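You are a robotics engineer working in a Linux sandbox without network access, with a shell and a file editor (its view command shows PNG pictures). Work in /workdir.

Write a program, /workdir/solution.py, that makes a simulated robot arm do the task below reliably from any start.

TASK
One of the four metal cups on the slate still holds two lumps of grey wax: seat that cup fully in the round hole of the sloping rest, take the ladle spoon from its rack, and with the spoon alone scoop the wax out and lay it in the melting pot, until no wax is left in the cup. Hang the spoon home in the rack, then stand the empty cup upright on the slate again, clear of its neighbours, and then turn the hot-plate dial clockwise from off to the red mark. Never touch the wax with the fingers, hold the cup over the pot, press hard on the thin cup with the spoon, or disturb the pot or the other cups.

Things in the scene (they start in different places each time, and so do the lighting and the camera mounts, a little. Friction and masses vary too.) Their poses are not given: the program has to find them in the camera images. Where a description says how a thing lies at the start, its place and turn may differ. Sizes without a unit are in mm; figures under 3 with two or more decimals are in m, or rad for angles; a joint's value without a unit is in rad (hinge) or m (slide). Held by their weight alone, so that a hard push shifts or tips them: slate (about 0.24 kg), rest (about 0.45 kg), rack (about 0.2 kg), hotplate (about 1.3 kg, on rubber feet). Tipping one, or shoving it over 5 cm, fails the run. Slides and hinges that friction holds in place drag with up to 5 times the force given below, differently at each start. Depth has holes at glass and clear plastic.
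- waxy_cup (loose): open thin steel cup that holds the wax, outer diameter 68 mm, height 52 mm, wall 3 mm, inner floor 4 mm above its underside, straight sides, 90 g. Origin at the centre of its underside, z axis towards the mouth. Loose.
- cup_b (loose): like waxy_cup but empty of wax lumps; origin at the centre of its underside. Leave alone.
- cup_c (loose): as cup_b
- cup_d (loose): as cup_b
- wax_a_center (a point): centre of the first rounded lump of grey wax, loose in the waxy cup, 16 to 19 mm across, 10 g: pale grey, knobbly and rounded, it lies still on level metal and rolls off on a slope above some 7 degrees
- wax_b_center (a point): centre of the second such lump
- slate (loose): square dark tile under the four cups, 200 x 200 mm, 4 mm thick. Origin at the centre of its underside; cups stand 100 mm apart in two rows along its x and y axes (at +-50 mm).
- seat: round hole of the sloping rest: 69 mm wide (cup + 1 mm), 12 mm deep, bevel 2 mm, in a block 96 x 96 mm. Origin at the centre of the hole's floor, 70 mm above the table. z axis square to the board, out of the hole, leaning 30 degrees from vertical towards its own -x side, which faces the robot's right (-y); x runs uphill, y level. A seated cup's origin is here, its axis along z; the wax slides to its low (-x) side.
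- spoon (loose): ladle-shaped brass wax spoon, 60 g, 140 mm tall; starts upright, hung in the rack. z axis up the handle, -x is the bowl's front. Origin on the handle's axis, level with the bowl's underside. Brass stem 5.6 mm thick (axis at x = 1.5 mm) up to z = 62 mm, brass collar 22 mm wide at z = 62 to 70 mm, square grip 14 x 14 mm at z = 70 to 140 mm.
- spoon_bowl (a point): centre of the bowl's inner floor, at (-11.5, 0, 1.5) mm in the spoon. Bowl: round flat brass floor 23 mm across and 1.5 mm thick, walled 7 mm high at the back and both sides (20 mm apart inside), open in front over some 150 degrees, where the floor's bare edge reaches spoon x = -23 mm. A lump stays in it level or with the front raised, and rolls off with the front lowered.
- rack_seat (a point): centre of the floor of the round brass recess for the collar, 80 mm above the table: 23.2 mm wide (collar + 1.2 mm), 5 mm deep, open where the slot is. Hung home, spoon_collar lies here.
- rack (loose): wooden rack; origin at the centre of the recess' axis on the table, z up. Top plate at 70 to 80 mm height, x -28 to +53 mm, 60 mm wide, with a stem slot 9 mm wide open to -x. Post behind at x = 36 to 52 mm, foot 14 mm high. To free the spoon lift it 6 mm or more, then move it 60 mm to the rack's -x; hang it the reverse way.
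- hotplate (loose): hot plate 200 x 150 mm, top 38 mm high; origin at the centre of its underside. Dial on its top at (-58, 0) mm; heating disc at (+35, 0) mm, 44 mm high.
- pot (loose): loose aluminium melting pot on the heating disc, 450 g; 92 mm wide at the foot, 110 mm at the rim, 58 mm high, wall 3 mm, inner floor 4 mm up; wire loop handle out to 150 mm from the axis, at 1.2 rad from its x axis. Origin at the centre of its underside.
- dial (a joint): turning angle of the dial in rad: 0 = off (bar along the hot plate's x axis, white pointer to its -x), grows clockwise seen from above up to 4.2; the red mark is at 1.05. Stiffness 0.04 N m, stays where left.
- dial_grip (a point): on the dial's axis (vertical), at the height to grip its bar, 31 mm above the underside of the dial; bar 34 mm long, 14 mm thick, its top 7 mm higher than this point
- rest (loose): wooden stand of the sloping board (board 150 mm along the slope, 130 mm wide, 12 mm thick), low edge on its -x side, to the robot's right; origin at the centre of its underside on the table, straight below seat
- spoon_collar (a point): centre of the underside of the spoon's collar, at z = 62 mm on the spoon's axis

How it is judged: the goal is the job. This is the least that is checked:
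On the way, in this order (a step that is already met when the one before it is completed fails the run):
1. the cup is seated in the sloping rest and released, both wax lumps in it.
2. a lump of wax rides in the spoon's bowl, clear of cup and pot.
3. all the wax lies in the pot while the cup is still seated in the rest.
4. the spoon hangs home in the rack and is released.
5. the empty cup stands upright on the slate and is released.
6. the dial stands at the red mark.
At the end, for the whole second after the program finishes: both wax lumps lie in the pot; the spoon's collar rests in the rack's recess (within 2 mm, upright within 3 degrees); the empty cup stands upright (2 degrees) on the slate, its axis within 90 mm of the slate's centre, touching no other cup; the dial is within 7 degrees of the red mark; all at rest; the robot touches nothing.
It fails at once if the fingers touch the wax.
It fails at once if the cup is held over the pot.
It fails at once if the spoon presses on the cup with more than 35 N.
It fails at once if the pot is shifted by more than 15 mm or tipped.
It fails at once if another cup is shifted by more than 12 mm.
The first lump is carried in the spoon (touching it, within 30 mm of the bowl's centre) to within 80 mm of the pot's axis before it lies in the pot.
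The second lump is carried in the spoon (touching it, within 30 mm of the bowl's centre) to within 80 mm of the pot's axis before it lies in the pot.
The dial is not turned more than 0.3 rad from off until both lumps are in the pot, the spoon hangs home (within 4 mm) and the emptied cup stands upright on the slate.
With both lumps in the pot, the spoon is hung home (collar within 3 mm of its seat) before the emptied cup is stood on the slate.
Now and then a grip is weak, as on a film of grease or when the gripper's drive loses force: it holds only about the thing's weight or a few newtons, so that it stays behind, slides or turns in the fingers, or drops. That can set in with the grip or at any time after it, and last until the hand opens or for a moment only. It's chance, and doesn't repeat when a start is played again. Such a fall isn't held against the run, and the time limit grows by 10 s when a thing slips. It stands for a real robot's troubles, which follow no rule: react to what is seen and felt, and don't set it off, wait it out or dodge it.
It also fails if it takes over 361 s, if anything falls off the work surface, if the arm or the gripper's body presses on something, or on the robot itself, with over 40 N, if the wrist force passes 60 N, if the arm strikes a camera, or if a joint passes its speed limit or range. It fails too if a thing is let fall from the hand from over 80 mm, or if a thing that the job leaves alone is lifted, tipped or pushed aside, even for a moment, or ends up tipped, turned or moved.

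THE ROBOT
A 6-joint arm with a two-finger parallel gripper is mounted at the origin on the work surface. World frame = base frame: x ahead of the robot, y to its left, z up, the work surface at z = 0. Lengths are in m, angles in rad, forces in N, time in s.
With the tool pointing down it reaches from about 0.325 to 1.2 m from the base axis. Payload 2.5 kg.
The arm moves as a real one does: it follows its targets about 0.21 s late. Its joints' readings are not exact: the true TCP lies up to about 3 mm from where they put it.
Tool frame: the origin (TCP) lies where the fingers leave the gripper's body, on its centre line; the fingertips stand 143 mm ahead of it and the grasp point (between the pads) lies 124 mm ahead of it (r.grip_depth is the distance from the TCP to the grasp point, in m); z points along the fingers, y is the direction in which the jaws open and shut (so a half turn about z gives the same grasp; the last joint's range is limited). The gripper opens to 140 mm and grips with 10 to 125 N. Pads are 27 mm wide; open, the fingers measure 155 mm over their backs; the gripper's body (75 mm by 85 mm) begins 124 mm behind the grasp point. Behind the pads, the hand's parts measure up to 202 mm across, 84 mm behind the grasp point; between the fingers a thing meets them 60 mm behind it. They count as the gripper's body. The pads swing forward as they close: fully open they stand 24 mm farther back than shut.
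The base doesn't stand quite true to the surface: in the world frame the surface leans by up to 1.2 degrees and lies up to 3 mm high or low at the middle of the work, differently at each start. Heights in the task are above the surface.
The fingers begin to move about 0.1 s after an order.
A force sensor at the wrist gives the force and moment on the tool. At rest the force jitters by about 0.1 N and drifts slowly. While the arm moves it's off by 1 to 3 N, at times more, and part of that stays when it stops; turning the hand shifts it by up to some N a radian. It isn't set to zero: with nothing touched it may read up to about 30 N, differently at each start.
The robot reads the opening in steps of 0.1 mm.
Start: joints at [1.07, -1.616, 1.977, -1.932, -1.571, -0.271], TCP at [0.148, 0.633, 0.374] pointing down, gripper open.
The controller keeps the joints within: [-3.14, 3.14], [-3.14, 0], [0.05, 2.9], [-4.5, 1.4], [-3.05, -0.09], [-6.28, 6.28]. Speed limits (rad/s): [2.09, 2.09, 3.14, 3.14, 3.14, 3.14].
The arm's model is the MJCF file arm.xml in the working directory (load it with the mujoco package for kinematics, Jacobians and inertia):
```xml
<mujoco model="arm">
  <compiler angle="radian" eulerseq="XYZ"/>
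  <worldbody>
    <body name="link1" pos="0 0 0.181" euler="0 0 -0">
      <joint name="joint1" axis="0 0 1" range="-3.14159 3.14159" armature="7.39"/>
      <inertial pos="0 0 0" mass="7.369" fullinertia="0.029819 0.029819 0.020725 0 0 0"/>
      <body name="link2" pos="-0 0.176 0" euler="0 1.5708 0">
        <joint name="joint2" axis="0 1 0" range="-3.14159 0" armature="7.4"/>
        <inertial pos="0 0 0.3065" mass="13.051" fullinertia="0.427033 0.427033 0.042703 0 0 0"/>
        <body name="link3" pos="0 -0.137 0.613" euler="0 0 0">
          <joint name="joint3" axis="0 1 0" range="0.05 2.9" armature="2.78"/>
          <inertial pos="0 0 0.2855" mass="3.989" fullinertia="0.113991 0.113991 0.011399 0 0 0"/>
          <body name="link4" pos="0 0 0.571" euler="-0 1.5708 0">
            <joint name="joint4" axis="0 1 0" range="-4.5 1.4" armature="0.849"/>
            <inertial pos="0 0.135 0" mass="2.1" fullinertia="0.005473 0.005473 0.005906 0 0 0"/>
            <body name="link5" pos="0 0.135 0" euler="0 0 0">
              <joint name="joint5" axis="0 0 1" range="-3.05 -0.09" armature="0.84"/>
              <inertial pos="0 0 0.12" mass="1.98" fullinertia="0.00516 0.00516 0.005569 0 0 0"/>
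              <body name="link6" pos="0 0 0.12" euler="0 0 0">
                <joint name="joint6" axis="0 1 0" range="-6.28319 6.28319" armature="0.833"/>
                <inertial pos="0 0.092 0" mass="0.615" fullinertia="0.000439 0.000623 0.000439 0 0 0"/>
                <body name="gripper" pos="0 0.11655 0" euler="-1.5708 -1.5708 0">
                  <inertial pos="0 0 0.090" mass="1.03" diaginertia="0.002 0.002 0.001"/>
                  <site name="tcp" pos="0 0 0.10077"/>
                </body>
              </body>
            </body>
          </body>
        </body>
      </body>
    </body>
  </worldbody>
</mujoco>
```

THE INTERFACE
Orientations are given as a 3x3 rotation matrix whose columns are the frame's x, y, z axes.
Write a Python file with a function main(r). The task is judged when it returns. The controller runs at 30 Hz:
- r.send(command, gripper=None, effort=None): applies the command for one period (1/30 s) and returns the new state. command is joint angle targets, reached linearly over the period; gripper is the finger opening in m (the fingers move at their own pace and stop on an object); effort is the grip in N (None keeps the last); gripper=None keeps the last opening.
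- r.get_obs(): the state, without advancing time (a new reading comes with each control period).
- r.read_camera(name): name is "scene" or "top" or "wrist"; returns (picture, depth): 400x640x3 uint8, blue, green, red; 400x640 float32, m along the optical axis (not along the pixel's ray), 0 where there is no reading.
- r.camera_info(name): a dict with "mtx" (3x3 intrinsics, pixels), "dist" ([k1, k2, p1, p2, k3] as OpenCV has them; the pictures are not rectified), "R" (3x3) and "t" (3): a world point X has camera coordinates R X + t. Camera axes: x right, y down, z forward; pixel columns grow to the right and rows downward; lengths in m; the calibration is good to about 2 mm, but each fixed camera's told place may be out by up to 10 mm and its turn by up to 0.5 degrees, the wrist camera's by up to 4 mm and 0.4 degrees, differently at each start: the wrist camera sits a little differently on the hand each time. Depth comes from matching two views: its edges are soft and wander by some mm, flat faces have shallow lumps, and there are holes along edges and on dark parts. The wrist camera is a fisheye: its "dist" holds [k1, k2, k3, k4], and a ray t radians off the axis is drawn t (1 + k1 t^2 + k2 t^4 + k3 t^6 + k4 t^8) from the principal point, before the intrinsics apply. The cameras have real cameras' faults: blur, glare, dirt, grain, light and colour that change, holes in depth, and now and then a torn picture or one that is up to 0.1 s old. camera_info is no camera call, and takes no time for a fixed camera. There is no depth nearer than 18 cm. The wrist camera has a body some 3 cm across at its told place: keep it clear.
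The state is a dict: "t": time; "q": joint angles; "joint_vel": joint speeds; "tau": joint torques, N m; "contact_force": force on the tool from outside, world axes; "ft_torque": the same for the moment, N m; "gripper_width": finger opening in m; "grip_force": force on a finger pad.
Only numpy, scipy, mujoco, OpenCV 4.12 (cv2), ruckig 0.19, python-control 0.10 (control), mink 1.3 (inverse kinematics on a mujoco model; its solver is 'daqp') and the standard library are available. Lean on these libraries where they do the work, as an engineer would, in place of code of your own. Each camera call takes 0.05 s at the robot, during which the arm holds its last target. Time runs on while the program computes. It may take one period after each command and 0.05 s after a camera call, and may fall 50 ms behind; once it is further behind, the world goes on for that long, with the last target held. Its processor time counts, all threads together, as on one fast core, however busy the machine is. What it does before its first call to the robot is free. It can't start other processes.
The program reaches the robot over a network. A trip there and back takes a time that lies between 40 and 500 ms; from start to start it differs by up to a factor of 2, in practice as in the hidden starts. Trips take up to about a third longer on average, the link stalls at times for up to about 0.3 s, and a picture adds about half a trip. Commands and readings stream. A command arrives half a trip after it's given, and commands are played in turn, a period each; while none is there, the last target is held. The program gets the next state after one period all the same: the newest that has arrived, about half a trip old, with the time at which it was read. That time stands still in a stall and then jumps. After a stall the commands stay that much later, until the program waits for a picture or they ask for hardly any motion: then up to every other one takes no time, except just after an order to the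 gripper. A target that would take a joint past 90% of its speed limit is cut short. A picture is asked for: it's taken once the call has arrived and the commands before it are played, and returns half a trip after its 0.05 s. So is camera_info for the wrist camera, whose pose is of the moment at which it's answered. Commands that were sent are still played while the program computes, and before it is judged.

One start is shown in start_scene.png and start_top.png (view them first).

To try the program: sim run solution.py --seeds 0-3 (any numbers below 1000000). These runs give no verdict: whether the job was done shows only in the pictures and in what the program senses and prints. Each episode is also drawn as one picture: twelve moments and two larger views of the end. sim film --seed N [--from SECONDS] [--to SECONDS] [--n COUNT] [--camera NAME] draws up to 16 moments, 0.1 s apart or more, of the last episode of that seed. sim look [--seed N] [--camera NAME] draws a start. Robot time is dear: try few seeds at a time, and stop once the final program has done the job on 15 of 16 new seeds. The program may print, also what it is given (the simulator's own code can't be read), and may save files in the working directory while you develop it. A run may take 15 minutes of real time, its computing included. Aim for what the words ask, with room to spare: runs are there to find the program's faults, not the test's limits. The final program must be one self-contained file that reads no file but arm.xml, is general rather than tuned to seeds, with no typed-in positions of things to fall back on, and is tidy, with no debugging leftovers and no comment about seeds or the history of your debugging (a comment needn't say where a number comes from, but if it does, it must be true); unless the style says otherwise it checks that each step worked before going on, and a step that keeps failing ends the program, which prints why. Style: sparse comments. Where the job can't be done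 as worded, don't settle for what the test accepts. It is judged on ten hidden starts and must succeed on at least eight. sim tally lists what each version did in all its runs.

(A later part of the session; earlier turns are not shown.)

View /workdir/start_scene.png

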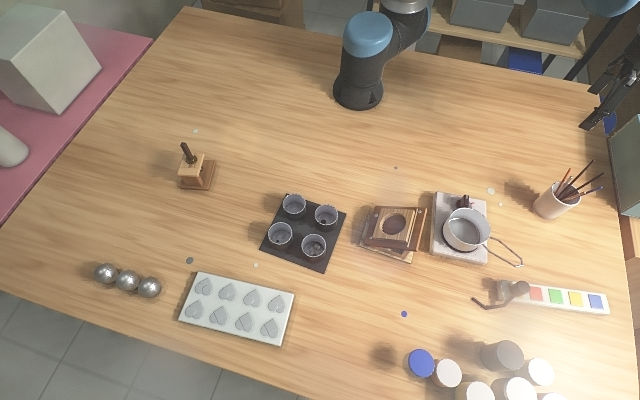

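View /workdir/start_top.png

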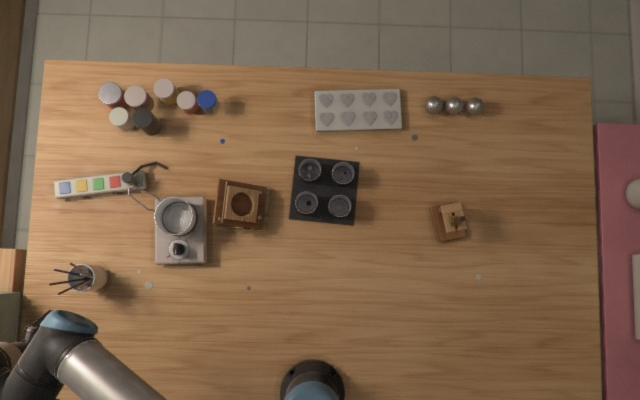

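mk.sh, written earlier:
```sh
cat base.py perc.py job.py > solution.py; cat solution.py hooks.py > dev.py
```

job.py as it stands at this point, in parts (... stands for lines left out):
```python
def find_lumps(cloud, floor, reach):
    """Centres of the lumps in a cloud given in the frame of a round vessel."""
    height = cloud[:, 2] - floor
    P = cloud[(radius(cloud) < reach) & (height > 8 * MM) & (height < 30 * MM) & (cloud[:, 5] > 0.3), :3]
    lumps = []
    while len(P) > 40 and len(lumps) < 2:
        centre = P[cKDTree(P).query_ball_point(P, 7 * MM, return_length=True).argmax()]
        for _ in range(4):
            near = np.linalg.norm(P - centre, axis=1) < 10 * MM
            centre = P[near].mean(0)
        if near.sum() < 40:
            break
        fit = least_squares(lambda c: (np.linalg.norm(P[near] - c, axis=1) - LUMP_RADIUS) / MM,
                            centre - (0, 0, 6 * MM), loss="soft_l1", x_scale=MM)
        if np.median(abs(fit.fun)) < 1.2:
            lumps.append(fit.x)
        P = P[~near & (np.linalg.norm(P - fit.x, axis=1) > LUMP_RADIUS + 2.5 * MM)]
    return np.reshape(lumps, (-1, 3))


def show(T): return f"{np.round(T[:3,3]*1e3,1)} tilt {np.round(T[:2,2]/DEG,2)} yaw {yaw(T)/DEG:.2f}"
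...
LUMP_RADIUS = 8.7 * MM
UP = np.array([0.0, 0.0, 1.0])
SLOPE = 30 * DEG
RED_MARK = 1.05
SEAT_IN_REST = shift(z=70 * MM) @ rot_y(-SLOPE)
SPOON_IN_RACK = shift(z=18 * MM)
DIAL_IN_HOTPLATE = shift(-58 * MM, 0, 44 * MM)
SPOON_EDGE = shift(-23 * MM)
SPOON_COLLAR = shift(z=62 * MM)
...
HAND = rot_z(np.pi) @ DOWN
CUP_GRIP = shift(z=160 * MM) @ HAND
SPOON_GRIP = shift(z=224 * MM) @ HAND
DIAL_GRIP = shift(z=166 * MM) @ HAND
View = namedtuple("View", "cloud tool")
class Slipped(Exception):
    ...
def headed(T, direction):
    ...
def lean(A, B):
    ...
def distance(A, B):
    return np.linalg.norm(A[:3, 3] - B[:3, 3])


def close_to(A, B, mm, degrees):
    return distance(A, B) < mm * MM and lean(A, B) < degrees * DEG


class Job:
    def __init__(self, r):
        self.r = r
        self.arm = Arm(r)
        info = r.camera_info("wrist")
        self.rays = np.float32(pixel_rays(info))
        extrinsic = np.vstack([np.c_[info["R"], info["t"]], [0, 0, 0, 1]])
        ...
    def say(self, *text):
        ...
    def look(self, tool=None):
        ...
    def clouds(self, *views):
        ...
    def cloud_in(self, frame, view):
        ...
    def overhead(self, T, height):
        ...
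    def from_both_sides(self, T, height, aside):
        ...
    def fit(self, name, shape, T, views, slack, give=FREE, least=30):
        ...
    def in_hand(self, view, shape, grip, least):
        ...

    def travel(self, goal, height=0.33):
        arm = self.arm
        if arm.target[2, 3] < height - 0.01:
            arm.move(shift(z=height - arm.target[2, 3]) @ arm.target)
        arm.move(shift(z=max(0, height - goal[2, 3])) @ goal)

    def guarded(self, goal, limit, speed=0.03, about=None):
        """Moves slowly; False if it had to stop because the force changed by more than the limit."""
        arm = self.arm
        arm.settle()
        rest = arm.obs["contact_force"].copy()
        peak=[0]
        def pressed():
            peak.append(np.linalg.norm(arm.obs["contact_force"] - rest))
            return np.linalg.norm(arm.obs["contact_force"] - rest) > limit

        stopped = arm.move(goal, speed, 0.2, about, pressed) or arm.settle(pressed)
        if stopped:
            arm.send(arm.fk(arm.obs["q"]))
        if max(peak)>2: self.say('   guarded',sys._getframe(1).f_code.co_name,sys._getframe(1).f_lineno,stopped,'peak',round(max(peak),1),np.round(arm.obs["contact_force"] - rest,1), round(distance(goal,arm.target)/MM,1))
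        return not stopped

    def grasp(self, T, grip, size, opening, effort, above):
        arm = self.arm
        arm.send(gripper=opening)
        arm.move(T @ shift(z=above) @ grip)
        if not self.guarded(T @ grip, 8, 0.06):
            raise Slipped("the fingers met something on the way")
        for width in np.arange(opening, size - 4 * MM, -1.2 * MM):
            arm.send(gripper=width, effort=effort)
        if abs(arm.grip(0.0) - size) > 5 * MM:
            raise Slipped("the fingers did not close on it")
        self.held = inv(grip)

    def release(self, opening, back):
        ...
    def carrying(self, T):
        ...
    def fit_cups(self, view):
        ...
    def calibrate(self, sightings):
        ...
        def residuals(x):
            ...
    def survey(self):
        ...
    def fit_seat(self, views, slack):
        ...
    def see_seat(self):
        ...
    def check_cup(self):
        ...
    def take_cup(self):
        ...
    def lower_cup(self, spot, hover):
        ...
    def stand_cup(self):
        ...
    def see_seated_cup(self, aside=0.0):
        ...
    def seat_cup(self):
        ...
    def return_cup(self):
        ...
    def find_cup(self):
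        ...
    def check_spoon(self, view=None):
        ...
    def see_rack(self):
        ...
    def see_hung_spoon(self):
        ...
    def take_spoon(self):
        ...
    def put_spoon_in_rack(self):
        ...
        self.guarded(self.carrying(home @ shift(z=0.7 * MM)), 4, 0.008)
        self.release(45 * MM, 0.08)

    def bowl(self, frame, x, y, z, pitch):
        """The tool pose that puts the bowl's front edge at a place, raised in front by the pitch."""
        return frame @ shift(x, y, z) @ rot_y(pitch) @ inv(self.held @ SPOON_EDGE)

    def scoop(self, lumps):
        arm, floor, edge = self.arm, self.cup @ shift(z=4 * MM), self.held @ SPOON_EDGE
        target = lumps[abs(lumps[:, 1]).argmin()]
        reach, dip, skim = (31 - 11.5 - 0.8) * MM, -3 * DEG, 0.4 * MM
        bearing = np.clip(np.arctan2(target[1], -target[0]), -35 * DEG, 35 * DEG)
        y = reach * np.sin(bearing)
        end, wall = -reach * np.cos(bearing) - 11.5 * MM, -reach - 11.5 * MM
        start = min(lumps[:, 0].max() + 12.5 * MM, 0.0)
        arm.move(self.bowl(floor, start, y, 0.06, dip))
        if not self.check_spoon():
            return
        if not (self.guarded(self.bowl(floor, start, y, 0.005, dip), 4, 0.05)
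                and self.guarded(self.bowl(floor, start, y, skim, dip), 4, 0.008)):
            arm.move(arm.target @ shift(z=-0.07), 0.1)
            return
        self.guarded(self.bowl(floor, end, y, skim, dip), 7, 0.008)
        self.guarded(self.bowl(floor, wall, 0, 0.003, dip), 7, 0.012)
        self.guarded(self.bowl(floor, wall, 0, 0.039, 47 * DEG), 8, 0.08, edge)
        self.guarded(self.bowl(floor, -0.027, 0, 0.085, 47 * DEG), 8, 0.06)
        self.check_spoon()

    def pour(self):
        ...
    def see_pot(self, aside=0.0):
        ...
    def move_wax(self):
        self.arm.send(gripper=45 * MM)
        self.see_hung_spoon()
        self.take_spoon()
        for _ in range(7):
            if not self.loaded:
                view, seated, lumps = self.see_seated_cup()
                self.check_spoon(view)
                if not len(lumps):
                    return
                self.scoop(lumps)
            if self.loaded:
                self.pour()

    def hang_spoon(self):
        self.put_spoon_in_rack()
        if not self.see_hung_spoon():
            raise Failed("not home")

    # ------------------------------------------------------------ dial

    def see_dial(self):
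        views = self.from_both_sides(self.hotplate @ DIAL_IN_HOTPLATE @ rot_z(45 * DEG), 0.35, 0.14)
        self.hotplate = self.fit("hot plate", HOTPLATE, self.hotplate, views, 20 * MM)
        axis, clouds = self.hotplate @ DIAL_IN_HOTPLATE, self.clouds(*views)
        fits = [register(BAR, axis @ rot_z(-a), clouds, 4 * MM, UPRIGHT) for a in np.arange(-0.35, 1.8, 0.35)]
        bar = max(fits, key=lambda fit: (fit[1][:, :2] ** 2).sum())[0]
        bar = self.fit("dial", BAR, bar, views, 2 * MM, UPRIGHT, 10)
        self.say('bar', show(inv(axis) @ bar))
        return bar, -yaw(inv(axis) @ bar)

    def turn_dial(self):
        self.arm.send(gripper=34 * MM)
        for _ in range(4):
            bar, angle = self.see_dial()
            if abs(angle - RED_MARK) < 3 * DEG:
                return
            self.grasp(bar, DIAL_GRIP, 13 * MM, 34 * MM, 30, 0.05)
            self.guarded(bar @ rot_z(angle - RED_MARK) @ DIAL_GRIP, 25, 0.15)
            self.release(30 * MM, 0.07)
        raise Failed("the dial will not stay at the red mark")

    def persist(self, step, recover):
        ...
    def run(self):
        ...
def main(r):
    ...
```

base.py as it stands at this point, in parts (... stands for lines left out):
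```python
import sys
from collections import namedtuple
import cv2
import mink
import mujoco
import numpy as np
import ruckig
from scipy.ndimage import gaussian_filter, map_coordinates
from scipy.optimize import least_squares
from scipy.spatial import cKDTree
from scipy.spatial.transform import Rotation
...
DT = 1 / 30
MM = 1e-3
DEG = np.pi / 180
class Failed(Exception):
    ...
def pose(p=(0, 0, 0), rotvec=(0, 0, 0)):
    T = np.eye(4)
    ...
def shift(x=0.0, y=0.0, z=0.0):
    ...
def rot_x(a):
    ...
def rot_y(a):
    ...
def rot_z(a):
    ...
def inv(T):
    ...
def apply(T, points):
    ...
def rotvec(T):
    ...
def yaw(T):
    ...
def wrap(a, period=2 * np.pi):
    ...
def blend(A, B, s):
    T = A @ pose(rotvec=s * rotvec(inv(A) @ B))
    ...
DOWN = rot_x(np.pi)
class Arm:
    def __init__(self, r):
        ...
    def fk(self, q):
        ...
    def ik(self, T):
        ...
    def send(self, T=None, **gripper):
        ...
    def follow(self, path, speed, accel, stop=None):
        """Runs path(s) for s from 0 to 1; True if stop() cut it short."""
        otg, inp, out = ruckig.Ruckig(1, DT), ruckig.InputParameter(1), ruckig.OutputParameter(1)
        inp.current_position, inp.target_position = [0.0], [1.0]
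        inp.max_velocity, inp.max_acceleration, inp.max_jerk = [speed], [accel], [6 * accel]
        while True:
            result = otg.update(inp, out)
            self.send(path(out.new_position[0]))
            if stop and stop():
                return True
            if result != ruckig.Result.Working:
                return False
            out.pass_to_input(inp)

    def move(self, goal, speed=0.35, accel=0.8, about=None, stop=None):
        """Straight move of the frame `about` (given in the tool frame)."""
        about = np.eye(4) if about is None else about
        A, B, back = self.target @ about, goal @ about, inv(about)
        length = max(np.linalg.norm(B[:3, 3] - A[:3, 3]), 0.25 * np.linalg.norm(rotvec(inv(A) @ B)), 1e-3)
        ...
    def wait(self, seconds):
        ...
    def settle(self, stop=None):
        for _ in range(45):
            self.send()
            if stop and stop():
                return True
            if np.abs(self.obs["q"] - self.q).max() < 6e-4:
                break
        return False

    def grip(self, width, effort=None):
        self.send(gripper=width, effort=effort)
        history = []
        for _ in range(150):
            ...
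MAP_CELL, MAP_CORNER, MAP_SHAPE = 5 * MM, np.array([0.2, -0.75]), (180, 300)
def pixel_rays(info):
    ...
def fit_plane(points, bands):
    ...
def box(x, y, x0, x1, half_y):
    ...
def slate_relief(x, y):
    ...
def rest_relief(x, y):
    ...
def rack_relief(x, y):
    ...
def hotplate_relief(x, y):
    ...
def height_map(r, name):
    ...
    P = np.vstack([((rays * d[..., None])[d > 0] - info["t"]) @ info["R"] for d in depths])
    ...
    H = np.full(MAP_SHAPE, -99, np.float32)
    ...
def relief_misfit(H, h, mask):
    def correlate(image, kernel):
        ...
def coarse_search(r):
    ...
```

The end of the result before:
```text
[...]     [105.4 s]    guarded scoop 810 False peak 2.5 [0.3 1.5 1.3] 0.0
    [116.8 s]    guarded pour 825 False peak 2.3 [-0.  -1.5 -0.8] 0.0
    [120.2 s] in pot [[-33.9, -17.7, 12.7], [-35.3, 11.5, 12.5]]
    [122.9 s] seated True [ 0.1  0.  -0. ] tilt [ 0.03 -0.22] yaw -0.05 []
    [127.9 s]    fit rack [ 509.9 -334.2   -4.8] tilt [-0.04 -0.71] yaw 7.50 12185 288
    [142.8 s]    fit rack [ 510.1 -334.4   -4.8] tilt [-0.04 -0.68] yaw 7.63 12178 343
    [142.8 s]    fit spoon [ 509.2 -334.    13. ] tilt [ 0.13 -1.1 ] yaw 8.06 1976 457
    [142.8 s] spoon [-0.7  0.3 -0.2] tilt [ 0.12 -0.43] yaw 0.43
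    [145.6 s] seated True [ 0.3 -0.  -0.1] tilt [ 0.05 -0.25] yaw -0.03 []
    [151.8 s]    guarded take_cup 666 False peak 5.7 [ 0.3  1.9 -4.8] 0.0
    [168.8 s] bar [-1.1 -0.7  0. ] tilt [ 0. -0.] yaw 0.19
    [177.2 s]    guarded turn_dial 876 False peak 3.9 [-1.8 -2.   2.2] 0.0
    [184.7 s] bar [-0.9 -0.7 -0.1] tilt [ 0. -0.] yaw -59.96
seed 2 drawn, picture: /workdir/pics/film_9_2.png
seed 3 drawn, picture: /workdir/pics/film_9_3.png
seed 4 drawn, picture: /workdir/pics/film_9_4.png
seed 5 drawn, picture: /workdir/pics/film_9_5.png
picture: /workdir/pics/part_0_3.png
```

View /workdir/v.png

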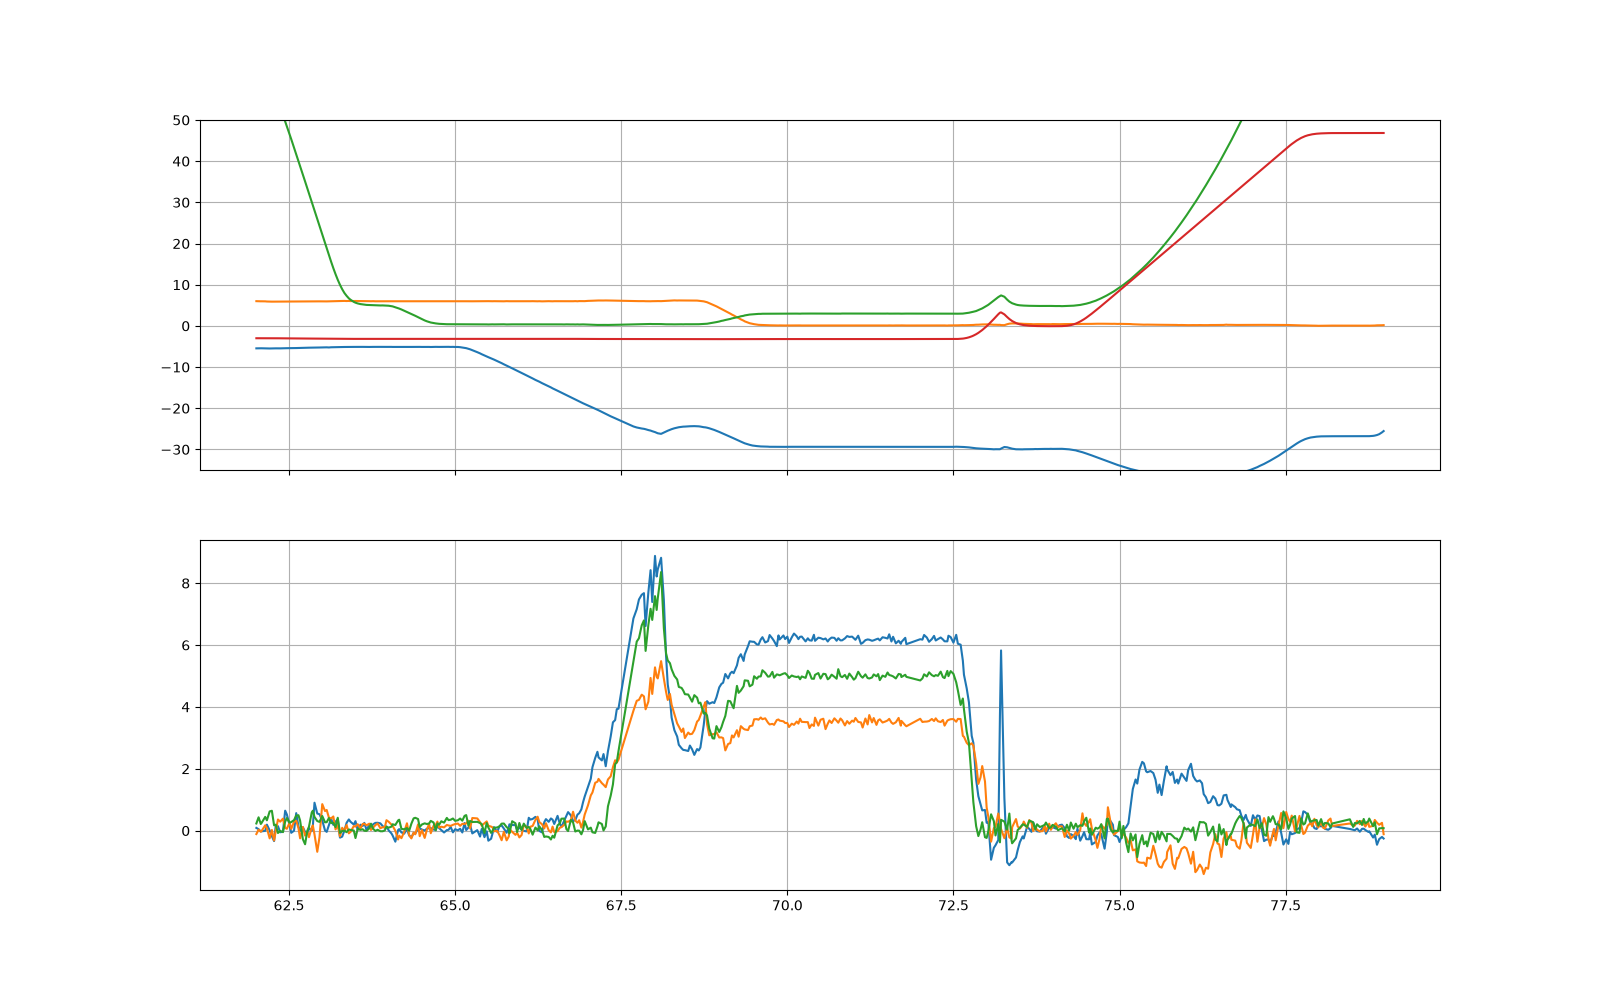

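```bash
cd /workdir; python - <<'E'
s=open('job.py').read()
def between(a,b,new):
    global s
    i=s.index(a); j=s.index(b,i); s=s[:i]+new+s[j:]
between("    def guarded(","    def grasp(",'''    def guard(self, limit):
        """A test for whether the force has changed by more than the limit since now."""
        arm = self.arm
        arm.settle()
        rest = arm.obs["contact_force"].copy()
        def pressed():
            f=np.linalg.norm(arm.obs["contact_force"] - rest); self.peak=max(self.peak,f)
            return f > limit
        self.peak=0
        return pressed

    def guarded(self, goal, limit, speed=0.03, about=None):
        """Moves slowly; False if it had to stop on meeting something."""
        stopped=self.arm.move(goal, speed, 0.2, about, self.guard(limit))
        if self.peak>2: self.say('   guarded',sys._getframe(1).f_code.co_name,sys._getframe(1).f_lineno,stopped,'peak',round(self.peak,1), round(distance(goal,self.arm.target)/MM,1))
        return not stopped

''')
between("    def scoop(","    def pour(",'''    def scoop(self, lumps, attempt):
        """Slides the bowl downhill under a lump, then up the cup's wall while raising its front."""
        arm, floor = self.arm, self.cup @ shift(z=4 * MM)
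        dip, raised, skim = -3 * DEG, 47 * DEG, 0.4 * MM
        bearings = np.arctan2(lumps[:, 1], -lumps[:, 0])
        outer = abs(bearings).argmax()
        swing = np.clip(np.clip(bearings[outer], -0.5, 0.5) - bearings[outer], -0.35, 0.35)
        lumps = apply(rot_z(-swing), lumps)
        # Of two lumps take the outer one, with the bowl's side wall passing between them.
        side = np.sign(lumps[outer, 1] - lumps[:, 1].mean())
        y = np.clip(lumps[outer, 1] + side * 1.3 * MM + (0, 1.5 * MM, -1.5 * MM)[attempt % 3], -0.014, 0.014)
        start = min(lumps[:, 0].max() + 12.5 * MM, np.sqrt(0.027 ** 2 - y ** 2) - 24.5 * MM)
        lane = floor @ rot_z(swing)

        def rise(s, gap):
            pitch, keep = dip + s * (raised - dip), np.clip(2 - 2 * s, 0, 1)
            keep = keep ** 2 * (3 - 2 * keep)
            height = skim + 0.04 * (1 - (1 - min(s, 1)) ** 1.4)
            return self.bowl(floor @ rot_z(swing * keep), edge_at_wall(y * keep, pitch) + gap, y * keep, height, pitch)

        arm.move(self.bowl(lane, start, y, 0.06, dip))
        if not self.check_spoon():
            return
        pressed, gap = self.guard(3.5 + attempt), 0.8 * MM
        blocked = (arm.move(self.bowl(lane, start, y, 0.005, dip), 0.05, 0.2, stop=pressed)
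                   or arm.move(self.bowl(lane, start, y, skim, dip), 0.008, 0.2, stop=pressed))
        self.say('   down',blocked,round(self.peak,1),'y',round(y/MM,1),'swing',round(swing/DEG)); self.peak=0
        if not blocked and arm.move(rise(0, gap), 0.008, 0.2, stop=pressed):
            gap = (inv(lane) @ arm.target @ self.held @ SPOON_EDGE)[0, 3] - edge_at_wall(y, dip) + 0.5 * MM
            blocked = gap > 4 * MM
            arm.move(rise(0, gap + blocked * 5 * MM), 0.02)
        self.say('   stroke',blocked,round(self.peak,1),round(gap/MM,1))
        if blocked or arm.follow(lambda s: rise(s, gap), 0.35, 0.8, self.guard(9)):
            self.say("the spoon was blocked")
            arm.move(shift(*lane[:3, 0] * 2 * MM) @ arm.target, 0.02)
            arm.move(shift(*lane[:3, 2] * 0.07) @ arm.target, 0.06, 0.2)
        else:
            self.say('   rise',round(self.peak,1))
            arm.move(self.bowl(floor, -0.027, 0, 0.085, raised), 0.07, 0.2)
        self.check_spoon()

''')
s=s.replace("class Job:",'''def edge_at_wall(y, pitch):
    """The x in the cup at which the bowl's front edge lies when the bowl touches the low wall."""
    t = np.linspace(-np.pi / 2, np.pi / 2, 61)
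    wall = -np.sqrt((31 * MM) ** 2 - (y + 11.5 * MM * np.sin(t)) ** 2)
    return (wall - 11.5 * MM * np.cos(pitch) * (1 - np.cos(t))).max()


class Job:''')
s=s.replace("self.scoop(lumps)\n","self.scoop(lumps, misses)\n                misses = 0 if self.loaded else misses + 1\n").replace("        for _ in range(7):\n","        misses = 0\n        for _ in range(7):\n")
s=s.replace("def see_dial(self):","def see_dial(self, heading):").replace("DIAL_IN_HOTPLATE @ rot_z(45 * DEG)","DIAL_IN_HOTPLATE @ rot_z(heading)").replace("        for _ in range(4):\n            bar, angle = self.see_dial()","        for heading in (40, -30, -30, -30):\n            bar, angle = self.see_dial(heading * DEG)")
open('job.py','w').write(s)
s=open('base.py').read()
between("            if stop and stop():\n                return True\n            if result","    def move(",'''            if stop and stop():
                break
            if result != ruckig.Result.Working:
                if stop and self.settle(stop):
                    break
                return False
            out.pass_to_input(inp)
        self.send(self.fk(self.obs["q"]))
        return True

''')
s=s.replace('''        for _ in range(45):
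            self.send()
            if stop and stop():
                return True
            if np.abs(self.obs["q"] - self.q).max() < 6e-4:
                break
''','''        for _ in range(35):
            self.send()
            if stop and stop():
                return True
            if np.abs(self.obs["q"] - self.q).max() < 6e-4:
                break
''')
open('base.py','w').write(s)
E
sh mk.sh; cat > sum.sh <<'E'
grep "^seed.*:\|peaks\|trouble\|Stopped\|done\|REC\|guarded\|seated\|down\|stroke\|rise\|blocked\|bar\|spoon \[.* tilt \[.*[^0-9] *$\|Trace\|Error\|in pot\|lumps seen" $1 | cut -c1-150
E
sim run dev.py --seeds 3,4,6,7 > o2.txt; sh sum.sh o2.txt; grep "in hand" o2.txt | cut -c1-110 | awk 'NR%1==0' | head -100
```

```text
seed 3: ran (180.87 s, 7.15 s of it while the program computed)
  peaks (forces smoothed over 0.04 s; joint_speed as a share of its limit): {'wrist_N': 5.97, 'joint_speed': 0.47}
    [ 23.0 s] lumps seen in the cups over three views: [0, 0, 0, 6]
    [ 30.7 s]    guarded take_cup 678 False peak 5.5 0.0
    [ 42.0 s] seated True [-1.1  0.1 -0.1] tilt [ 0.31 -0.18] yaw -0.05 [[-21.0, 7.0, 13.2], [-18.3, -10.4, 12.6]]
    [ 53.4 s]    guarded take_spoon 780 False peak 2.2 0.0
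    [ 59.9 s] seated True [ 0.1 -0.3 -0.1] tilt [0.07 0.08] yaw 0.05 [[-18.5, -10.0, 12.8], [-21.2, 7.8, 13.2]]
    [ 64.6 s]    down False 1.0 y -11.3 swing 0
    [ 67.7 s]    stroke False 1.4 0.8
    [ 71.7 s]    rise 2.0
    [ 86.4 s] in pot [[-22.8, 2.2, 12.7]]
    [ 89.1 s] seated True [-0.2 -0.1 -0.1] tilt [0.15 0.06] yaw -0.02 [[-21.8, 1.1, 12.7]]
    [ 93.8 s]    down False 1.2 y 1.1 swing 0
    [ 96.9 s]    stroke False 0.9 0.8
    [100.9 s]    rise 1.4
    [115.5 s] in pot [[-15.0, -14.4, 12.3], [-27.5, 2.7, 12.8]]
    [118.3 s] seated True [ 0.1  0.4 -0.1] tilt [ 0.02 -0.33] yaw 0.00 []
    [141.3 s] seated True [ 0.2 -0.2 -0. ] tilt [ 0.18 -0.06] yaw -0.02 []
    [147.4 s]    guarded take_cup 678 False peak 6.4 0.0
    [155.2 s]    guarded lower_cup 692 False peak 5.2 0.0
    [164.3 s] bar [-1.1 -0.1 -0. ] tilt [-0. -0.] yaw -0.96
    [178.9 s] bar [-0.7  0.4  0.2] tilt [-0.  0.] yaw -60.89
    [178.9 s] done
    REC d/run_21360.pkl
seed 4: ran (188.77 s, 7.17 s of it while the program computed)
  peaks (forces smoothed over 0.04 s; joint_speed as a share of its limit): {'wrist_N': 8.83, 'joint_speed': 0.46}
    [ 24.8 s] lumps seen in the cups over three views: [0, 6, 0, 0]
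    [ 33.0 s]    guarded take_cup 678 False peak 5.6 0.0
    [ 45.3 s] seated True [-0.3  0.3 -0.1] tilt [ 0.08 -0.41] yaw -0.03 [[-20.5, -5.4, 13.3], [-17.7, 12.3, 12.3]]
    [ 57.5 s]    guarded take_spoon 780 False peak 2.7 0.0
    [ 64.2 s] seated True [-0.1  0.  -0.1] tilt [ 0.06 -0.46] yaw -0.01 [[-17.5, 12.1, 12.7], [-20.6, -5.6, 13.2]]
    [ 69.1 s]    down False 1.0 y 11.5 swing -6
    [ 72.4 s]    stroke False 2.4 0.8
    [ 76.5 s]    rise 2.3
    [ 91.4 s] in pot [[-35.6, -12.2, 12.6]]
    [ 94.2 s] seated True [-0.3  0.2 -0. ] tilt [ 0.09 -0.35] yaw 0.01 [[-20.4, -1.8, 12.5]]
    [ 99.1 s]    down False 0.8 y -1.8 swing 0
    [102.5 s]    stroke False 0.6 0.8
    [106.6 s]    rise 2.0
    [121.5 s] in pot [[-35.2, -11.9, 12.3], [-33.3, 18.7, 12.8]]
    [124.2 s] seated True [ 0.3 -0.1 -0.1] tilt [-0.07 -0.26] yaw -0.02 []
    [147.9 s] seated True [-0.1 -0.  -0.1] tilt [ 0.06 -0.29] yaw -0.02 []
    [154.1 s]    guarded take_cup 678 False peak 5.4 0.0
    [162.3 s]    guarded lower_cup 692 False peak 2.7 0.0
    [171.6 s] bar [-0.8  0.1  0.2] tilt [-0.  0.] yaw 0.96
    [179.9 s]    guarded turn_dial 910 False peak 6.2 0.0
    [186.7 s] bar [0.  0.4 0.2] tilt [-0. -0.] yaw -60.32
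    [186.7 s] done
    REC d/run_21364.pkl
seed 6: ran (199.17 s, 7.46 s of it while the program computed)
  peaks (forces smoothed over 0.04 s; joint_speed as a share of its limit): {'wrist_N': 6.51, 'joint_speed': 0.45}
    [ 24.2 s] lumps seen in the cups over three views: [6, 0, 0, 0]
    [ 32.1 s]    guarded take_cup 678 False peak 6.9 0.0
    [ 44.1 s] seated True [-0.9  0.2 -0.1] tilt [ 0.29 -0.16] yaw 0.02 [[-14.8, -13.6, 13.4], [-21.8, 2.4, 13.0]]
    [ 56.3 s]    guarded take_spoon 780 False peak 2.4 0.0
    [ 63.0 s] seated True [-0.1  0.1 -0.2] tilt [ 0.29 -0.17] yaw -0.05 [[-21.6, 2.5, 12.9], [-14.9, -13.8, 13.3]]
    [ 68.0 s]    down False 0.9 y -11.0 swing 14
    [ 71.5 s]    stroke True 3.9 4.4
    [ 71.5 s] the spoon was blocked
    [ 76.5 s] seated True [-0.9 -0.3 -0.1] tilt [ 0.27 -0.42] yaw 0.05 [[-21.3, -6.1, 13.2], [-20.7, 9.9, 12.3]]
    [ 81.5 s]    down False 1.3 y 12.7 swing 0
    [ 84.2 s]    stroke False 1.1 0.8
    [ 88.2 s]    rise 2.2
    [103.2 s] in pot [[-35.8, -13.1, 12.8]]
    [105.9 s] seated True [ 0.1 -0.2 -0.1] tilt [ 0.   -0.14] yaw 0.08 [[-21.2, -7.1, 13.2]]
    [110.8 s]    down False 1.1 y -7.1 swing 0
    [113.9 s]    stroke False 0.6 0.8
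    [118.0 s]    rise 2.3
    [132.6 s] in pot [[-22.5, -3.2, 13.0], [-35.8, -14.5, 13.1]]
    [135.3 s] seated True [-0.2  0.1 -0.2] tilt [-0.02 -0.14] yaw -0.01 []
    [158.4 s] seated True [ 0.2  0.1 -0.2] tilt [ 0.23 -0.16] yaw -0.02 []
    [164.7 s]    guarded take_cup 678 False peak 6.5 0.0
    [181.7 s] bar [-0.9  0.3 -0.1] tilt [ 0. -0.] yaw -1.76
    [190.4 s]    guarded turn_dial 910 False peak 2.3 0.0
    [197.0 s] bar [-0.7  0.8  0. ] tilt [ 0. -0.] yaw -59.66
    [197.0 s] done
    REC d/run_21365.pkl
seed 7: ran (190.34 s, 7.18 s of it while the program computed)
  peaks (forces smoothed over 0.04 s; joint_speed as a share of its limit): {'wrist_N': 12.61, 'joint_speed': 0.62}
    [ 24.6 s] lumps seen in the cups over three views: [6, 0, 0, 0]
    [ 32.9 s]    guarded take_cup 678 False peak 6.3 0.0
    [ 45.5 s] seated True [-1.2  0.  -0.1] tilt [0.52 0.07] yaw -0.03 [[-17.6, -12.1, 12.9], [-20.4, 4.7, 13.3]]
    [ 57.7 s]    guarded take_spoon 780 False peak 2.5 0.0
    [ 64.3 s] seated True [ 0.1  0.4 -0.1] tilt [ 0.42 -0.25] yaw -0.01 [[-17.9, -12.4, 12.8], [-20.4, 4.6, 12.9]]
    [ 69.5 s]    down False 0.9 y -11.7 swing 6
    [ 72.5 s]    stroke False 0.8 0.8
    [ 76.6 s]    rise 1.9
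    [ 91.8 s] in pot [[-37.3, -8.0, 12.9]]
    [ 94.6 s] seated True [ 0.2  0.5 -0.1] tilt [ 0.17 -0.32] yaw -0.03 [[-20.4, 5.8, 12.9]]
    [ 99.7 s]    down False 0.9 y 5.8 swing 0
    [103.0 s]    stroke False 1.1 0.8
    [107.0 s]    rise 1.1
    [122.1 s] in pot [[-37.4, 9.8, 12.7], [-37.3, -8.8, 12.8]]
    [125.0 s] seated True [-0.2 -0.6 -0.1] tilt [0.27 0.  ] yaw 0.01 []
    [148.3 s] seated True [ 0.1  0.3 -0.1] tilt [ 0.28 -0.09] yaw -0.01 []
    [154.6 s]    guarded take_cup 678 False peak 4.3 0.0
    [172.7 s] bar [-1.   0.3 -0.3] tilt [-0.  0.] yaw -1.23
    [181.6 s]    guarded turn_dial 910 False peak 7.6 0.0
    [188.3 s] bar [-0.5  0.6 -0.1] tilt [-0.  0.] yaw -60.07
    [188.3 s] done
    REC d/run_21366.pkl
seed 3 drawn, picture: /workdir/pics/film_13_3.png
seed 4 drawn, picture: /workdir/pics/film_13_4.png
seed 6 drawn, picture: /workdir/pics/film_13_6.png
seed 7 drawn, picture: /workdir/pics/film_13_7.png
    [ 31.1 s]    in hand [0.7 0.  0.3] tilt [-0.36 -0.  ] yaw -0.00 6626 [1970. 1324. 3332.] grip 30.6 65.9
    [ 34.3 s]    in hand [0.7 0.  0.3] tilt [-0.31 -0.  ] yaw -0.00 7247 [1946. 1267. 4034.] grip 30.6 65.9
    [ 36.3 s]    in hand [0.8 0.  0.3] tilt [-0.44  0.  ] yaw 0.00 6163 [1703. 1097. 3363.] grip 30.6 65.9
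    [ 53.7 s]    in hand [ 0.1  0.  -0.3] tilt [-0.17  0.  ] yaw 0.00 732 [661.   8.  63.] grip 58.2 13.1
    [ 59.9 s]    in hand [ 0.2  0.  -0.1] tilt [-0.21 -0.  ] yaw 0.00 1315 [621.  86. 608.] grip 58.2 13.1
    [ 61.5 s]    in hand [ 0.2  0.  -0.1] tilt [-0.27 -0.  ] yaw 0.00 1433 [742.  90. 601.] grip 58.2 13.1
    [ 73.6 s]    in hand [ 0.4  0.  -0.1] tilt [-0.28 -0.  ] yaw 0.00 884 [666.  35. 183.] grip 58.4 13.1
    [ 77.9 s]    in hand [ 0.3  0.  -0.1] tilt [-0.2  0. ] yaw 0.00 854 [662.  18. 174.] grip 58.4 13.1
    [ 86.4 s]    in hand [ 0.3  0.  -0. ] tilt [-0.26 -0.  ] yaw 0.00 1400 [718.  76. 606.] grip 58.4 13.1
    [ 89.1 s]    in hand [ 0.3  0.  -0.1] tilt [-0.26 -0.  ] yaw 0.00 1362 [691.  84. 587.] grip 58.3 13.1
    [ 90.8 s]    in hand [ 0.1  0.  -0.1] tilt [-0.21  0.  ] yaw 0.00 1426 [728.  83. 615.] grip 58.3 13.1
    [102.7 s]    in hand [0.9 0.  0.2] tilt [-0.6 -0. ] yaw 0.00 874 [680.  40. 154.] grip 58.3 13.1
    [107.0 s]    in hand [0.6 0.  0.4] tilt [-0.46 -0.  ] yaw 0.00 826 [632.  37. 157.] grip 58.3 13.1
    [115.5 s]    in hand [-0.   0.  -0.3] tilt [-0.06 -0.  ] yaw 0.00 1341 [666.  72. 603.] grip 58.4 13.1
    [118.3 s]    in hand [ 0.4  0.  -0. ] tilt [-0.28 -0.  ] yaw 0.00 1244 [597.  74. 573.] grip 58.3 13.1
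    [123.4 s]    in hand [ 0.3  0.  -0.2] tilt [-0.22 -0.  ] yaw 0.00 1413 [726.  68. 619.] grip 58.4 13.1
    [127.8 s]    in hand [ 0.1  0.  -0.3] tilt [-0.13 -0.  ] yaw 0.00 1427 [739.  88. 600.] grip 58.4 13.1
    [147.7 s]    in hand [ 0.8 -0.  -0.5] tilt [-0.14 -0.  ] yaw -0.00 5817 [1576.  968. 3273.] grip 30.5 65.9
    [151.1 s]    in hand [ 0.9  0.  -0.4] tilt [-0.1 -0. ] yaw 0.00 7840 [2067. 1305. 4468.] grip 30.5 65.9
    [153.7 s]    in hand [ 0.9  0.  -0.5] tilt [-0.23 -0.  ] yaw 0.00 7849 [1986. 1250. 4613.] grip 30.5 65.9
    [ 33.5 s]    in hand [ 0.4 -0.  -0. ] tilt [-0.41 -0.  ] yaw -0.00 6630 [1857. 1295. 3478.] grip 30.5 65.9
    [ 37.1 s]    in hand [ 0.3  0.  -0. ] tilt [-0.39  0.  ] yaw 0.00 7302 [1843. 1273. 4186.] grip 30.6 65.9
    [ 39.4 s]    in hand [ 0.4  0.  -0. ] tilt [-0.46 -0.  ] yaw -0.00 5882 [1509. 1043. 3330.] grip 30.6 65.9
    [ 57.9 s]    in hand [-0.1 -0.  -0.2] tilt [ 0.06 -0.  ] yaw -0.00 781 [718.   8.  55.] grip 58.2 13.1
    [ 64.2 s]    in hand [-0.2  0.  -0.1] tilt [ 0.11 -0.  ] yaw -0.00 1384 [708.  86. 590.] grip 58.2 13.1
    [ 66.0 s]    in hand [-0.1  0.  -0.1] tilt [ 0.02 -0.  ] yaw 0.00 1415 [718.  88. 609.] grip 58.2 13.1
    [ 78.5 s]    in hand [-0.1  0.   0.1] tilt [0.05 0.  ] yaw 0.00 976 [722.  36. 218.] grip 58.4 13.1
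    [ 82.9 s]    in hand [0.5 0.  0.1] tilt [-0.22  0.  ] yaw 0.00 947 [706.  35. 206.] grip 58.4 13.1
    [ 91.4 s]    in hand [-0.   0.  -0.1] tilt [-0.01  0.  ] yaw 0.00 1478 [774. 100. 604.] grip 58.4 13.1
    [ 94.2 s]    in hand [0. 0. 0.] tilt [-0.06  0.  ] yaw 0.00 1385 [718.  83. 584.] grip 58.4 13.1
    [ 96.0 s]    in hand [-0.4  0.  -0.2] tilt [0.21 0.  ] yaw 0.00 1413 [748.  92. 573.] grip 58.4 13.1
    [108.5 s]    in hand [0.4 0.  0.2] tilt [-0.19  0.  ] yaw 0.00 982 [728.  61. 193.] grip 58.4 13.1
    [112.9 s]    in hand [0.3 0.  0.1] tilt [-0.14  0.  ] yaw 0.00 913 [668.  57. 188.] grip 58.4 13.1
    [121.5 s]    in hand [-0.1  0.  -0.1] tilt [0.01 0.  ] yaw 0.00 1461 [783.  95. 583.] grip 58.4 13.1
    [124.2 s]    in hand [-0.3  0.  -0.1] tilt [0.08 0.  ] yaw 0.00 1335 [695.  92. 548.] grip 58.4 13.1
    [129.7 s]    in hand [-0.   0.  -0.1] tilt [-0.05  0.  ] yaw 0.00 1368 [722.  75. 571.] grip 58.4 13.1
    [134.3 s]    in hand [-0.1  0.  -0.1] tilt [0.06 0.  ] yaw 0.00 1477 [797.  96. 584.] grip 58.4 13.1
    [154.4 s]    in hand [ 0.5  0.  -0.3] tilt [-0.15  0.  ] yaw -0.00 5813 [1436.  940. 3437.] grip 30.5 65.9
    [158.1 s]    in hand [ 0.5 -0.  -0.2] tilt [-0.15  0.  ] yaw -0.00 7870 [1887. 1299. 4684.] grip 30.5 65.9
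    [160.7 s]    in hand [ 0.5 -0.  -0.2] tilt [-0.08  0.  ] yaw -0.00 7845 [1892. 1307. 4646.] grip 30.5 65.9
    [ 32.5 s]    in hand [ 0.  0. -1.] tilt [0.12 0.  ] yaw 0.00 6700 [2182. 1287. 3231.] grip 30.5 65.9
    [ 35.7 s]    in hand [-0. -0. -1.] tilt [0.08 0.  ] yaw 0.00 7226 [2181. 1339. 3706.] grip 30.6 65.9
    [ 38.0 s]    in hand [-0.1  0.  -1. ] tilt [0.19 0.  ] yaw 0.00 6279 [1913. 1152. 3214.] grip 30.6 65.9
    [ 56.7 s]    in hand [ 0.4 -0.   0. ] tilt [ 0.06 -0.  ] yaw 0.00 697 [627.   7.  63.] grip 58.2 13.1
    [ 63.0 s]    in hand [ 0.9 -0.   0.4] tilt [-0.21  0.  ] yaw -0.00 1310 [622.  85. 603.] grip 58.2 13.1
    [ 64.9 s]    in hand [ 0.8 -0.   0.3] tilt [-0.17  0.  ] yaw -0.00 1258 [571.  73. 614.] grip 58.2 13.1
    [ 74.2 s]    in hand [ 0.4 -0.   0.2] tilt [ 0.05 -0.  ] yaw -0.00 1331 [622.  81. 628.] grip 58.3 13.1
    [ 76.5 s]    in hand [ 1.  -0.   0.4] tilt [-0.24 -0.  ] yaw -0.00 1277 [641.  68. 568.] grip 58.3 13.1
    [ 78.4 s]    in hand [ 1.1 -0.   0.3] tilt [-0.27 -0.  ] yaw -0.00 1379 [662.  97. 620.] grip 58.4 13.1
    [ 90.1 s]    in hand [ 1.5 -0.   0.3] tilt [-0.46 -0.  ] yaw -0.00 861 [640.  33. 188.] grip 58.4 13.1
    [ 94.3 s]    in hand [ 1.7 -0.   0.5] tilt [-0.56 -0.  ] yaw -0.00 856 [646.  27. 183.] grip 58.4 13.1
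    [103.2 s]    in hand [ 0.5 -0.   0.2] tilt [ 0.1 -0. ] yaw -0.00 1364 [667. 105. 592.] grip 58.4 13.1
    [105.9 s]    in hand [ 0.6 -0.   0.3] tilt [-0.1 -0. ] yaw -0.00 1356 [687.  75. 594.] grip 58.4 13.1
    [107.8 s]    in hand [ 0.8 -0.   0.3] tilt [-0.15 -0.  ] yaw -0.00 1381 [707.  78. 596.] grip 58.4 13.1
    [120.0 s]    in hand [ 1.5 -0.   0.6] tilt [-0.55  0.  ] yaw -0.00 839 [660.  36. 143.] grip 58.4 13.1
    [124.0 s]    in hand [ 1.4 -0.   0.9] tilt [-0.48 -0.  ] yaw -0.00 853 [663.  39. 151.] grip 58.4 13.1
    [132.6 s]    in hand [ 0.9 -0.   0.2] tilt [-0.22 -0.  ] yaw -0.00 1410 [687.  96. 627.] grip 58.4 13.1
    [135.3 s]    in hand [ 0.7 -0.   0.4] tilt [-0.08 -0.  ] yaw -0.00 1271 [597.  78. 596.] grip 58.4 13.1
    [140.5 s]    in hand [ 0.4 -0.   0.2] tilt [ 0.02 -0.  ] yaw -0.00 1360 [696.  77. 587.] grip 58.4 13.1
    [145.1 s]    in hand [0.6 0.  0.3] tilt [-0.03 -0.  ] yaw -0.00 1432 [714.  99. 619.] grip 58.4 13.1
    [165.1 s]    in hand [ 0.6  0.  -0.9] tilt [-0.15 -0.  ] yaw -0.00 5865 [1658.  968. 3239.] grip 30.6 65.9
    [168.4 s]    in hand [ 0.5  0.  -0.9] tilt [ 0.04 -0.  ] yaw -0.00 7849 [2093. 1282. 4474.] grip 30.6 65.9
    [171.0 s]    in hand [ 0.6  0.  -0.9] tilt [-0.06  0.  ] yaw -0.00 7833 [2113. 1284. 4436.] grip 30.6 65.9
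    [ 33.3 s]    in hand [ 0.4 -0.  -1.2] tilt [-0.08 -0.  ] yaw -0.00 6646 [2026. 1405. 3215.] grip 30.5 65.9
    [ 37.0 s]    in hand [ 0.3  0.  -1.2] tilt [ 0.03 -0.  ] yaw -0.00 7244 [2031. 1417. 3796.] grip 30.6 65.9
    [ 39.2 s]    in hand [ 0.5  0.  -1.2] tilt [-0.05 -0.  ] yaw -0.00 6493 [1853. 1282. 3358.] grip 30.6 65.9
    [ 58.1 s]    in hand [-0.4 -0.  -0.5] tilt [-0.05 -0.  ] yaw 0.00 634 [567.   7.  60.] grip 58.2 13.1
    [ 64.3 s]    in hand [ 0.1  0.  -0.1] tilt [-0.26 -0.  ] yaw 0.00 1430 [742.  81. 607.] grip 58.2 13.1
    [ 66.3 s]    in hand [-0.1 -0.  -0.1] tilt [-0.24 -0.  ] yaw 0.00 1330 [647.  96. 587.] grip 58.2 13.1
    [ 78.6 s]    in hand [-0.1  0.  -0.1] tilt [-0.13 -0.  ] yaw 0.00 936 [700.  47. 189.] grip 58.3 13.1
    [ 83.0 s]    in hand [0.1 0.  0. ] tilt [-0.21 -0.  ] yaw 0.00 741 [529.  36. 176.] grip 58.3 13.1
    [ 91.8 s]    in hand [ 0.2  0.  -0.1] tilt [-0.36 -0.  ] yaw 0.00 1330 [619.  82. 629.] grip 58.3 13.1
    [ 94.6 s]    in hand [ 0.   0.  -0.1] tilt [-0.22 -0.  ] yaw 0.00 1344 [641.  89. 614.] grip 58.3 13.1
    [ 96.5 s]    in hand [ 0.1  0.  -0.1] tilt [-0.26 -0.  ] yaw 0.00 1139 [409.  99. 631.] grip 58.3 13.1
    [109.0 s]    in hand [ 0.1  0.  -0.3] tilt [-0.26 -0.  ] yaw 0.00 824 [596.  48. 180.] grip 58.4 13.1
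    [113.4 s]    in hand [ 0.7 -0.  -0.2] tilt [-0.5 -0. ] yaw 0.00 815 [602.  52. 161.] grip 58.4 13.1
    [122.1 s]    in hand [ 0.1 -0.  -0.1] tilt [-0.2 -0. ] yaw 0.00 1299 [603.  80. 616.] grip 58.3 13.1
    [125.0 s]    in hand [-0.   0.  -0.1] tilt [-0.28 -0.  ] yaw 0.00 1363 [665.  83. 615.] grip 58.3 13.1
    [130.1 s]    in hand [ 0.1 -0.  -0.1] tilt [-0.25 -0.  ] yaw 0.00 1364 [675.  78. 611.] grip 58.4 13.1
    [134.8 s]    in hand [-0.  -0.  -0.1] tilt [-0.26 -0.  ] yaw 0.00 1441 [740. 104. 597.] grip 58.3 13.1
    [155.1 s]    in hand [ 0.5  0.  -0.9] tilt [-0.14  0.  ] yaw 0.00 5790 [1535. 1030. 3225.] grip 30.5 65.9
    [158.9 s]    in hand [ 0.6  0.  -0.9] tilt [-0.26  0.  ] yaw 0.00 7820 [1940. 1361. 4519.] grip 30.5 65.9
    [161.6 s]    in hand [ 0.6  0.  -0.9] tilt [-0.11 -0.  ] yaw 0.00 7825 [1965. 1393. 4467.] grip 30.5 65.9
```

```bash
cd /workdir; cat base.py > probe2.py; cat >> probe2.py <<'E'
def main(r):
    coarse_search(r)
    H,_=height_map(r,'scene'); i=np.argwhere(H>150); p=MAP_CORNER+i*MAP_CELL; m=p[:,1]>0.3
    if m.any(): print('tall', p[m].min(0), p[m].max(0), H[H>150][m].max())
E
sim run probe2.py --seeds 10-25 | grep -v "peaks\|printed\|drawn" | paste - - - - - - | tr -s ' ' | cut -c1-330
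```

```text
seed 10: ran (5.43 s, 2.12 s of it while the program computed)	 slate [ 0.167 0.522 -0.208 0. ] 0.41110277	 rest [0.066 0.612 0.062 1.702] 0.18670857	 rack [ 0.098 0.542 -0.428 5.89 ] 0.24297783	 hotplate [0.112 0.458 0.453 0. ] 0.3225425	 tall [0.255 0.68 ] [0.295 0.715] 164.17224
seed 11: ran (4.78 s, 2.09 s of it while the program computed)	 slate [ 0.173 0.478 -0.088 1.44 ] 0.38843676	 rest [0.082 0.478 0.218 1.44 ] 0.15923873	 rack [ 0.105 0.508 -0.422 6.021] 0.25049895	 hotplate [0.083 0.458 0.413 0.262] 0.30484128	 tall [0.26 0.7 ] [0.28 0.715] 156.89764
seed 12: ran (5.39 s, 2.08 s of it while the program computed)	 slate [ 0.126 0.598 -0.162 0. ] 0.4028069	 rest [0.075 0.558 0.243 1.44 ] 0.16360053	 rack [ 0.102 0.562 -0.408 0. ] 0.26964992	 hotplate [0.091 0.448 0.413 0.393] 0.32814717	 tall [0.215 0.61 ] [0.265 0.69 ] 169.26376
seed 13: ran (5.4 s, 2.03 s of it while the program computed)	 slate [ 0.126 0.602 -0.142 0. ] 0.3987397	 rest [0.068 0.598 0.118 1.44 ] 0.18049896	 rack [ 0.08 0.522 -0.388 0.393] 0.2605093	 hotplate [0.095 0.522 0.413 6.021] 0.34286818	 tall [0.265 0.67 ] [0.27 0.675] 152.30893
seed 14: ran (5.4 s, 2.02 s of it while the program computed)	 slate [ 0.152 0.592 -0.142 0. ] 0.39930427	 rest [0.052 0.658 0.083 1.44 ] 0.17117801	 rack [ 0.085 0.542 -0.352 0.131] 0.25343388	 hotplate [0.08 0.492 0.268 0.131] 0.31147167	 tall [0.255 0.68 ] [0.285 0.71 ] 153.05952
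seed 15: ran (5.0 s, 2.12 s of it while the program computed)	 slate [ 0.137 0.592 -0.098 1.44 ] 0.4117939	 rest [0.072 0.678 0.157 1.702] 0.18177977	 rack [ 0.083 0.488 -0.342 6.021] 0.2506613	 hotplate [0.092 0.442 0.298 6.152] 0.345199	 tall [0.255 0.675] [0.27 0.685] 159.33524
seed 16: ran (5.03 s, 2.03 s of it while the program computed)	 slate [ 0.155 0.508 -0.238 0. ] 0.39583504	 rest [0.088 0.608 0.138 1.702] 0.17836773	 rack [ 0.112 0.468 -0.452 6.021] 0.26241136	 hotplate [0.089 0.483 0.302 0.262] 0.32442534	 tall [0.265 0.675] [0.29 0.72] 157.43793
seed 17: ran (5.3 s, 2.0 s of it while the program computed)	 slate [ 0.127 0.572 -0.142 0. ] 0.3867151	 rest [0.071 0.578 0.157 1.702] 0.18009701	 rack [ 0.121 0.522 -0.332 0. ] 0.2707775	 hotplate [0.09 0.532 0.387 0.131] 0.30852652	seed 18: ran (5.02 s, 2.11 s of it while the program computed)
 slate [ 0.18 0.468 -0.152 0. ] 0.3952695	 rest [0.077 0.492 0.172 1.702] 0.15679708	 rack [ 0.102 0.552 -0.382 6.021] 0.2750488	 hotplate [0.097 0.512 0.418 0. ] 0.3111269	 tall [0.275 0.675] [0.295 0.71 ] 157.85118	seed 19: ran (5.08 s, 2.12 s of it while the program computed)
 slate [ 0.179 0.518 -0.178 0. ] 0.397283	 rest [0.067 0.483 0.057 1.702] 0.17241593	 rack [ 0.102 0.518 -0.432 0.262] 0.2581036	 hotplate [0.09 0.582 0.248 5.89 ] 0.29039994	 tall [0.23 0.67] [0.265 0.715] 159.0595	seed 20: ran (5.45 s, 2.11 s of it while the program computed)
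 slate [ 0.15 0.488 -0.178 0. ] 0.3962073	 rest [0.051 0.558 0.032 1.44 ] 0.17923318	 rack [ 0.107 0.542 -0.412 0. ] 0.24976559	 hotplate [0.093 0.498 0.302 0. ] 0.32146335	 tall [0.26 0.67] [0.275 0.68 ] 164.03784	seed 21: ran (5.26 s, 2.14 s of it while the program computed)
 slate [ 0.162 0.572 -0.167 1.44 ] 0.40055102	 rest [0.058 0.678 0.062 1.44 ] 0.17712682	 rack [ 0.098 0.528 -0.478 0. ] 0.2728285	 hotplate [0.094 0.498 0.347 0.131] 0.30706623	 tall [0.265 0.67 ] [0.285 0.72 ] 160.94725	seed 22: ran (5.62 s, 2.03 s of it while the program computed)
 slate [ 0.124 0.538 -0.022 0. ] 0.3910987	 rest [0.081 0.658 0.218 1.702] 0.17312282	 rack [ 0.085 0.552 -0.282 0.524] 0.25688046	 hotplate [0.114 0.502 0.387 0. ] 0.32643044	 tall [0.26 0.68] [0.28 0.72] 158.95435	seed 23: ran (5.23 s, 2.08 s of it while the program computed)
 slate [ 0.174 0.462 -0.142 0. ] 0.40899503	 rest [0.071 0.598 0.233 1.702] 0.171786	 rack [ 0.091 0.598 -0.378 0. ] 0.2608466	 hotplate [0.091 0.492 0.428 6.152] 0.3119316	 tall [0.255 0.675] [0.285 0.725] 155.49208	seed 24: ran (5.05 s, 2.08 s of it while the program computed)
 slate [ 0.116 0.552 -0.047 0. ] 0.3922965	 rest [0.067 0.528 0.167 1.702] 0.16455993	 rack [ 0.098 0.562 -0.442 0. ] 0.26576975	 hotplate [0.087 0.492 0.428 6.152] 0.32979298	 tall [0.255 0.67 ] [0.28 0.725] 158.65593	seed 25: ran (4.76 s, 2.16 s of it while the program computed)
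 slate [ 0.124 0.592 -0.157 0. ] 0.4050628	 rest [0.063 0.532 0.057 1.44 ] 0.15972722	 rack [ 0.095 0.562 -0.432 0.262] 0.25485516	 hotplate [0.084 0.508 0.328 0.393] 0.3136537	 tall [0.27 0.665] [0.28 0.675] 163.39348	16 run
```

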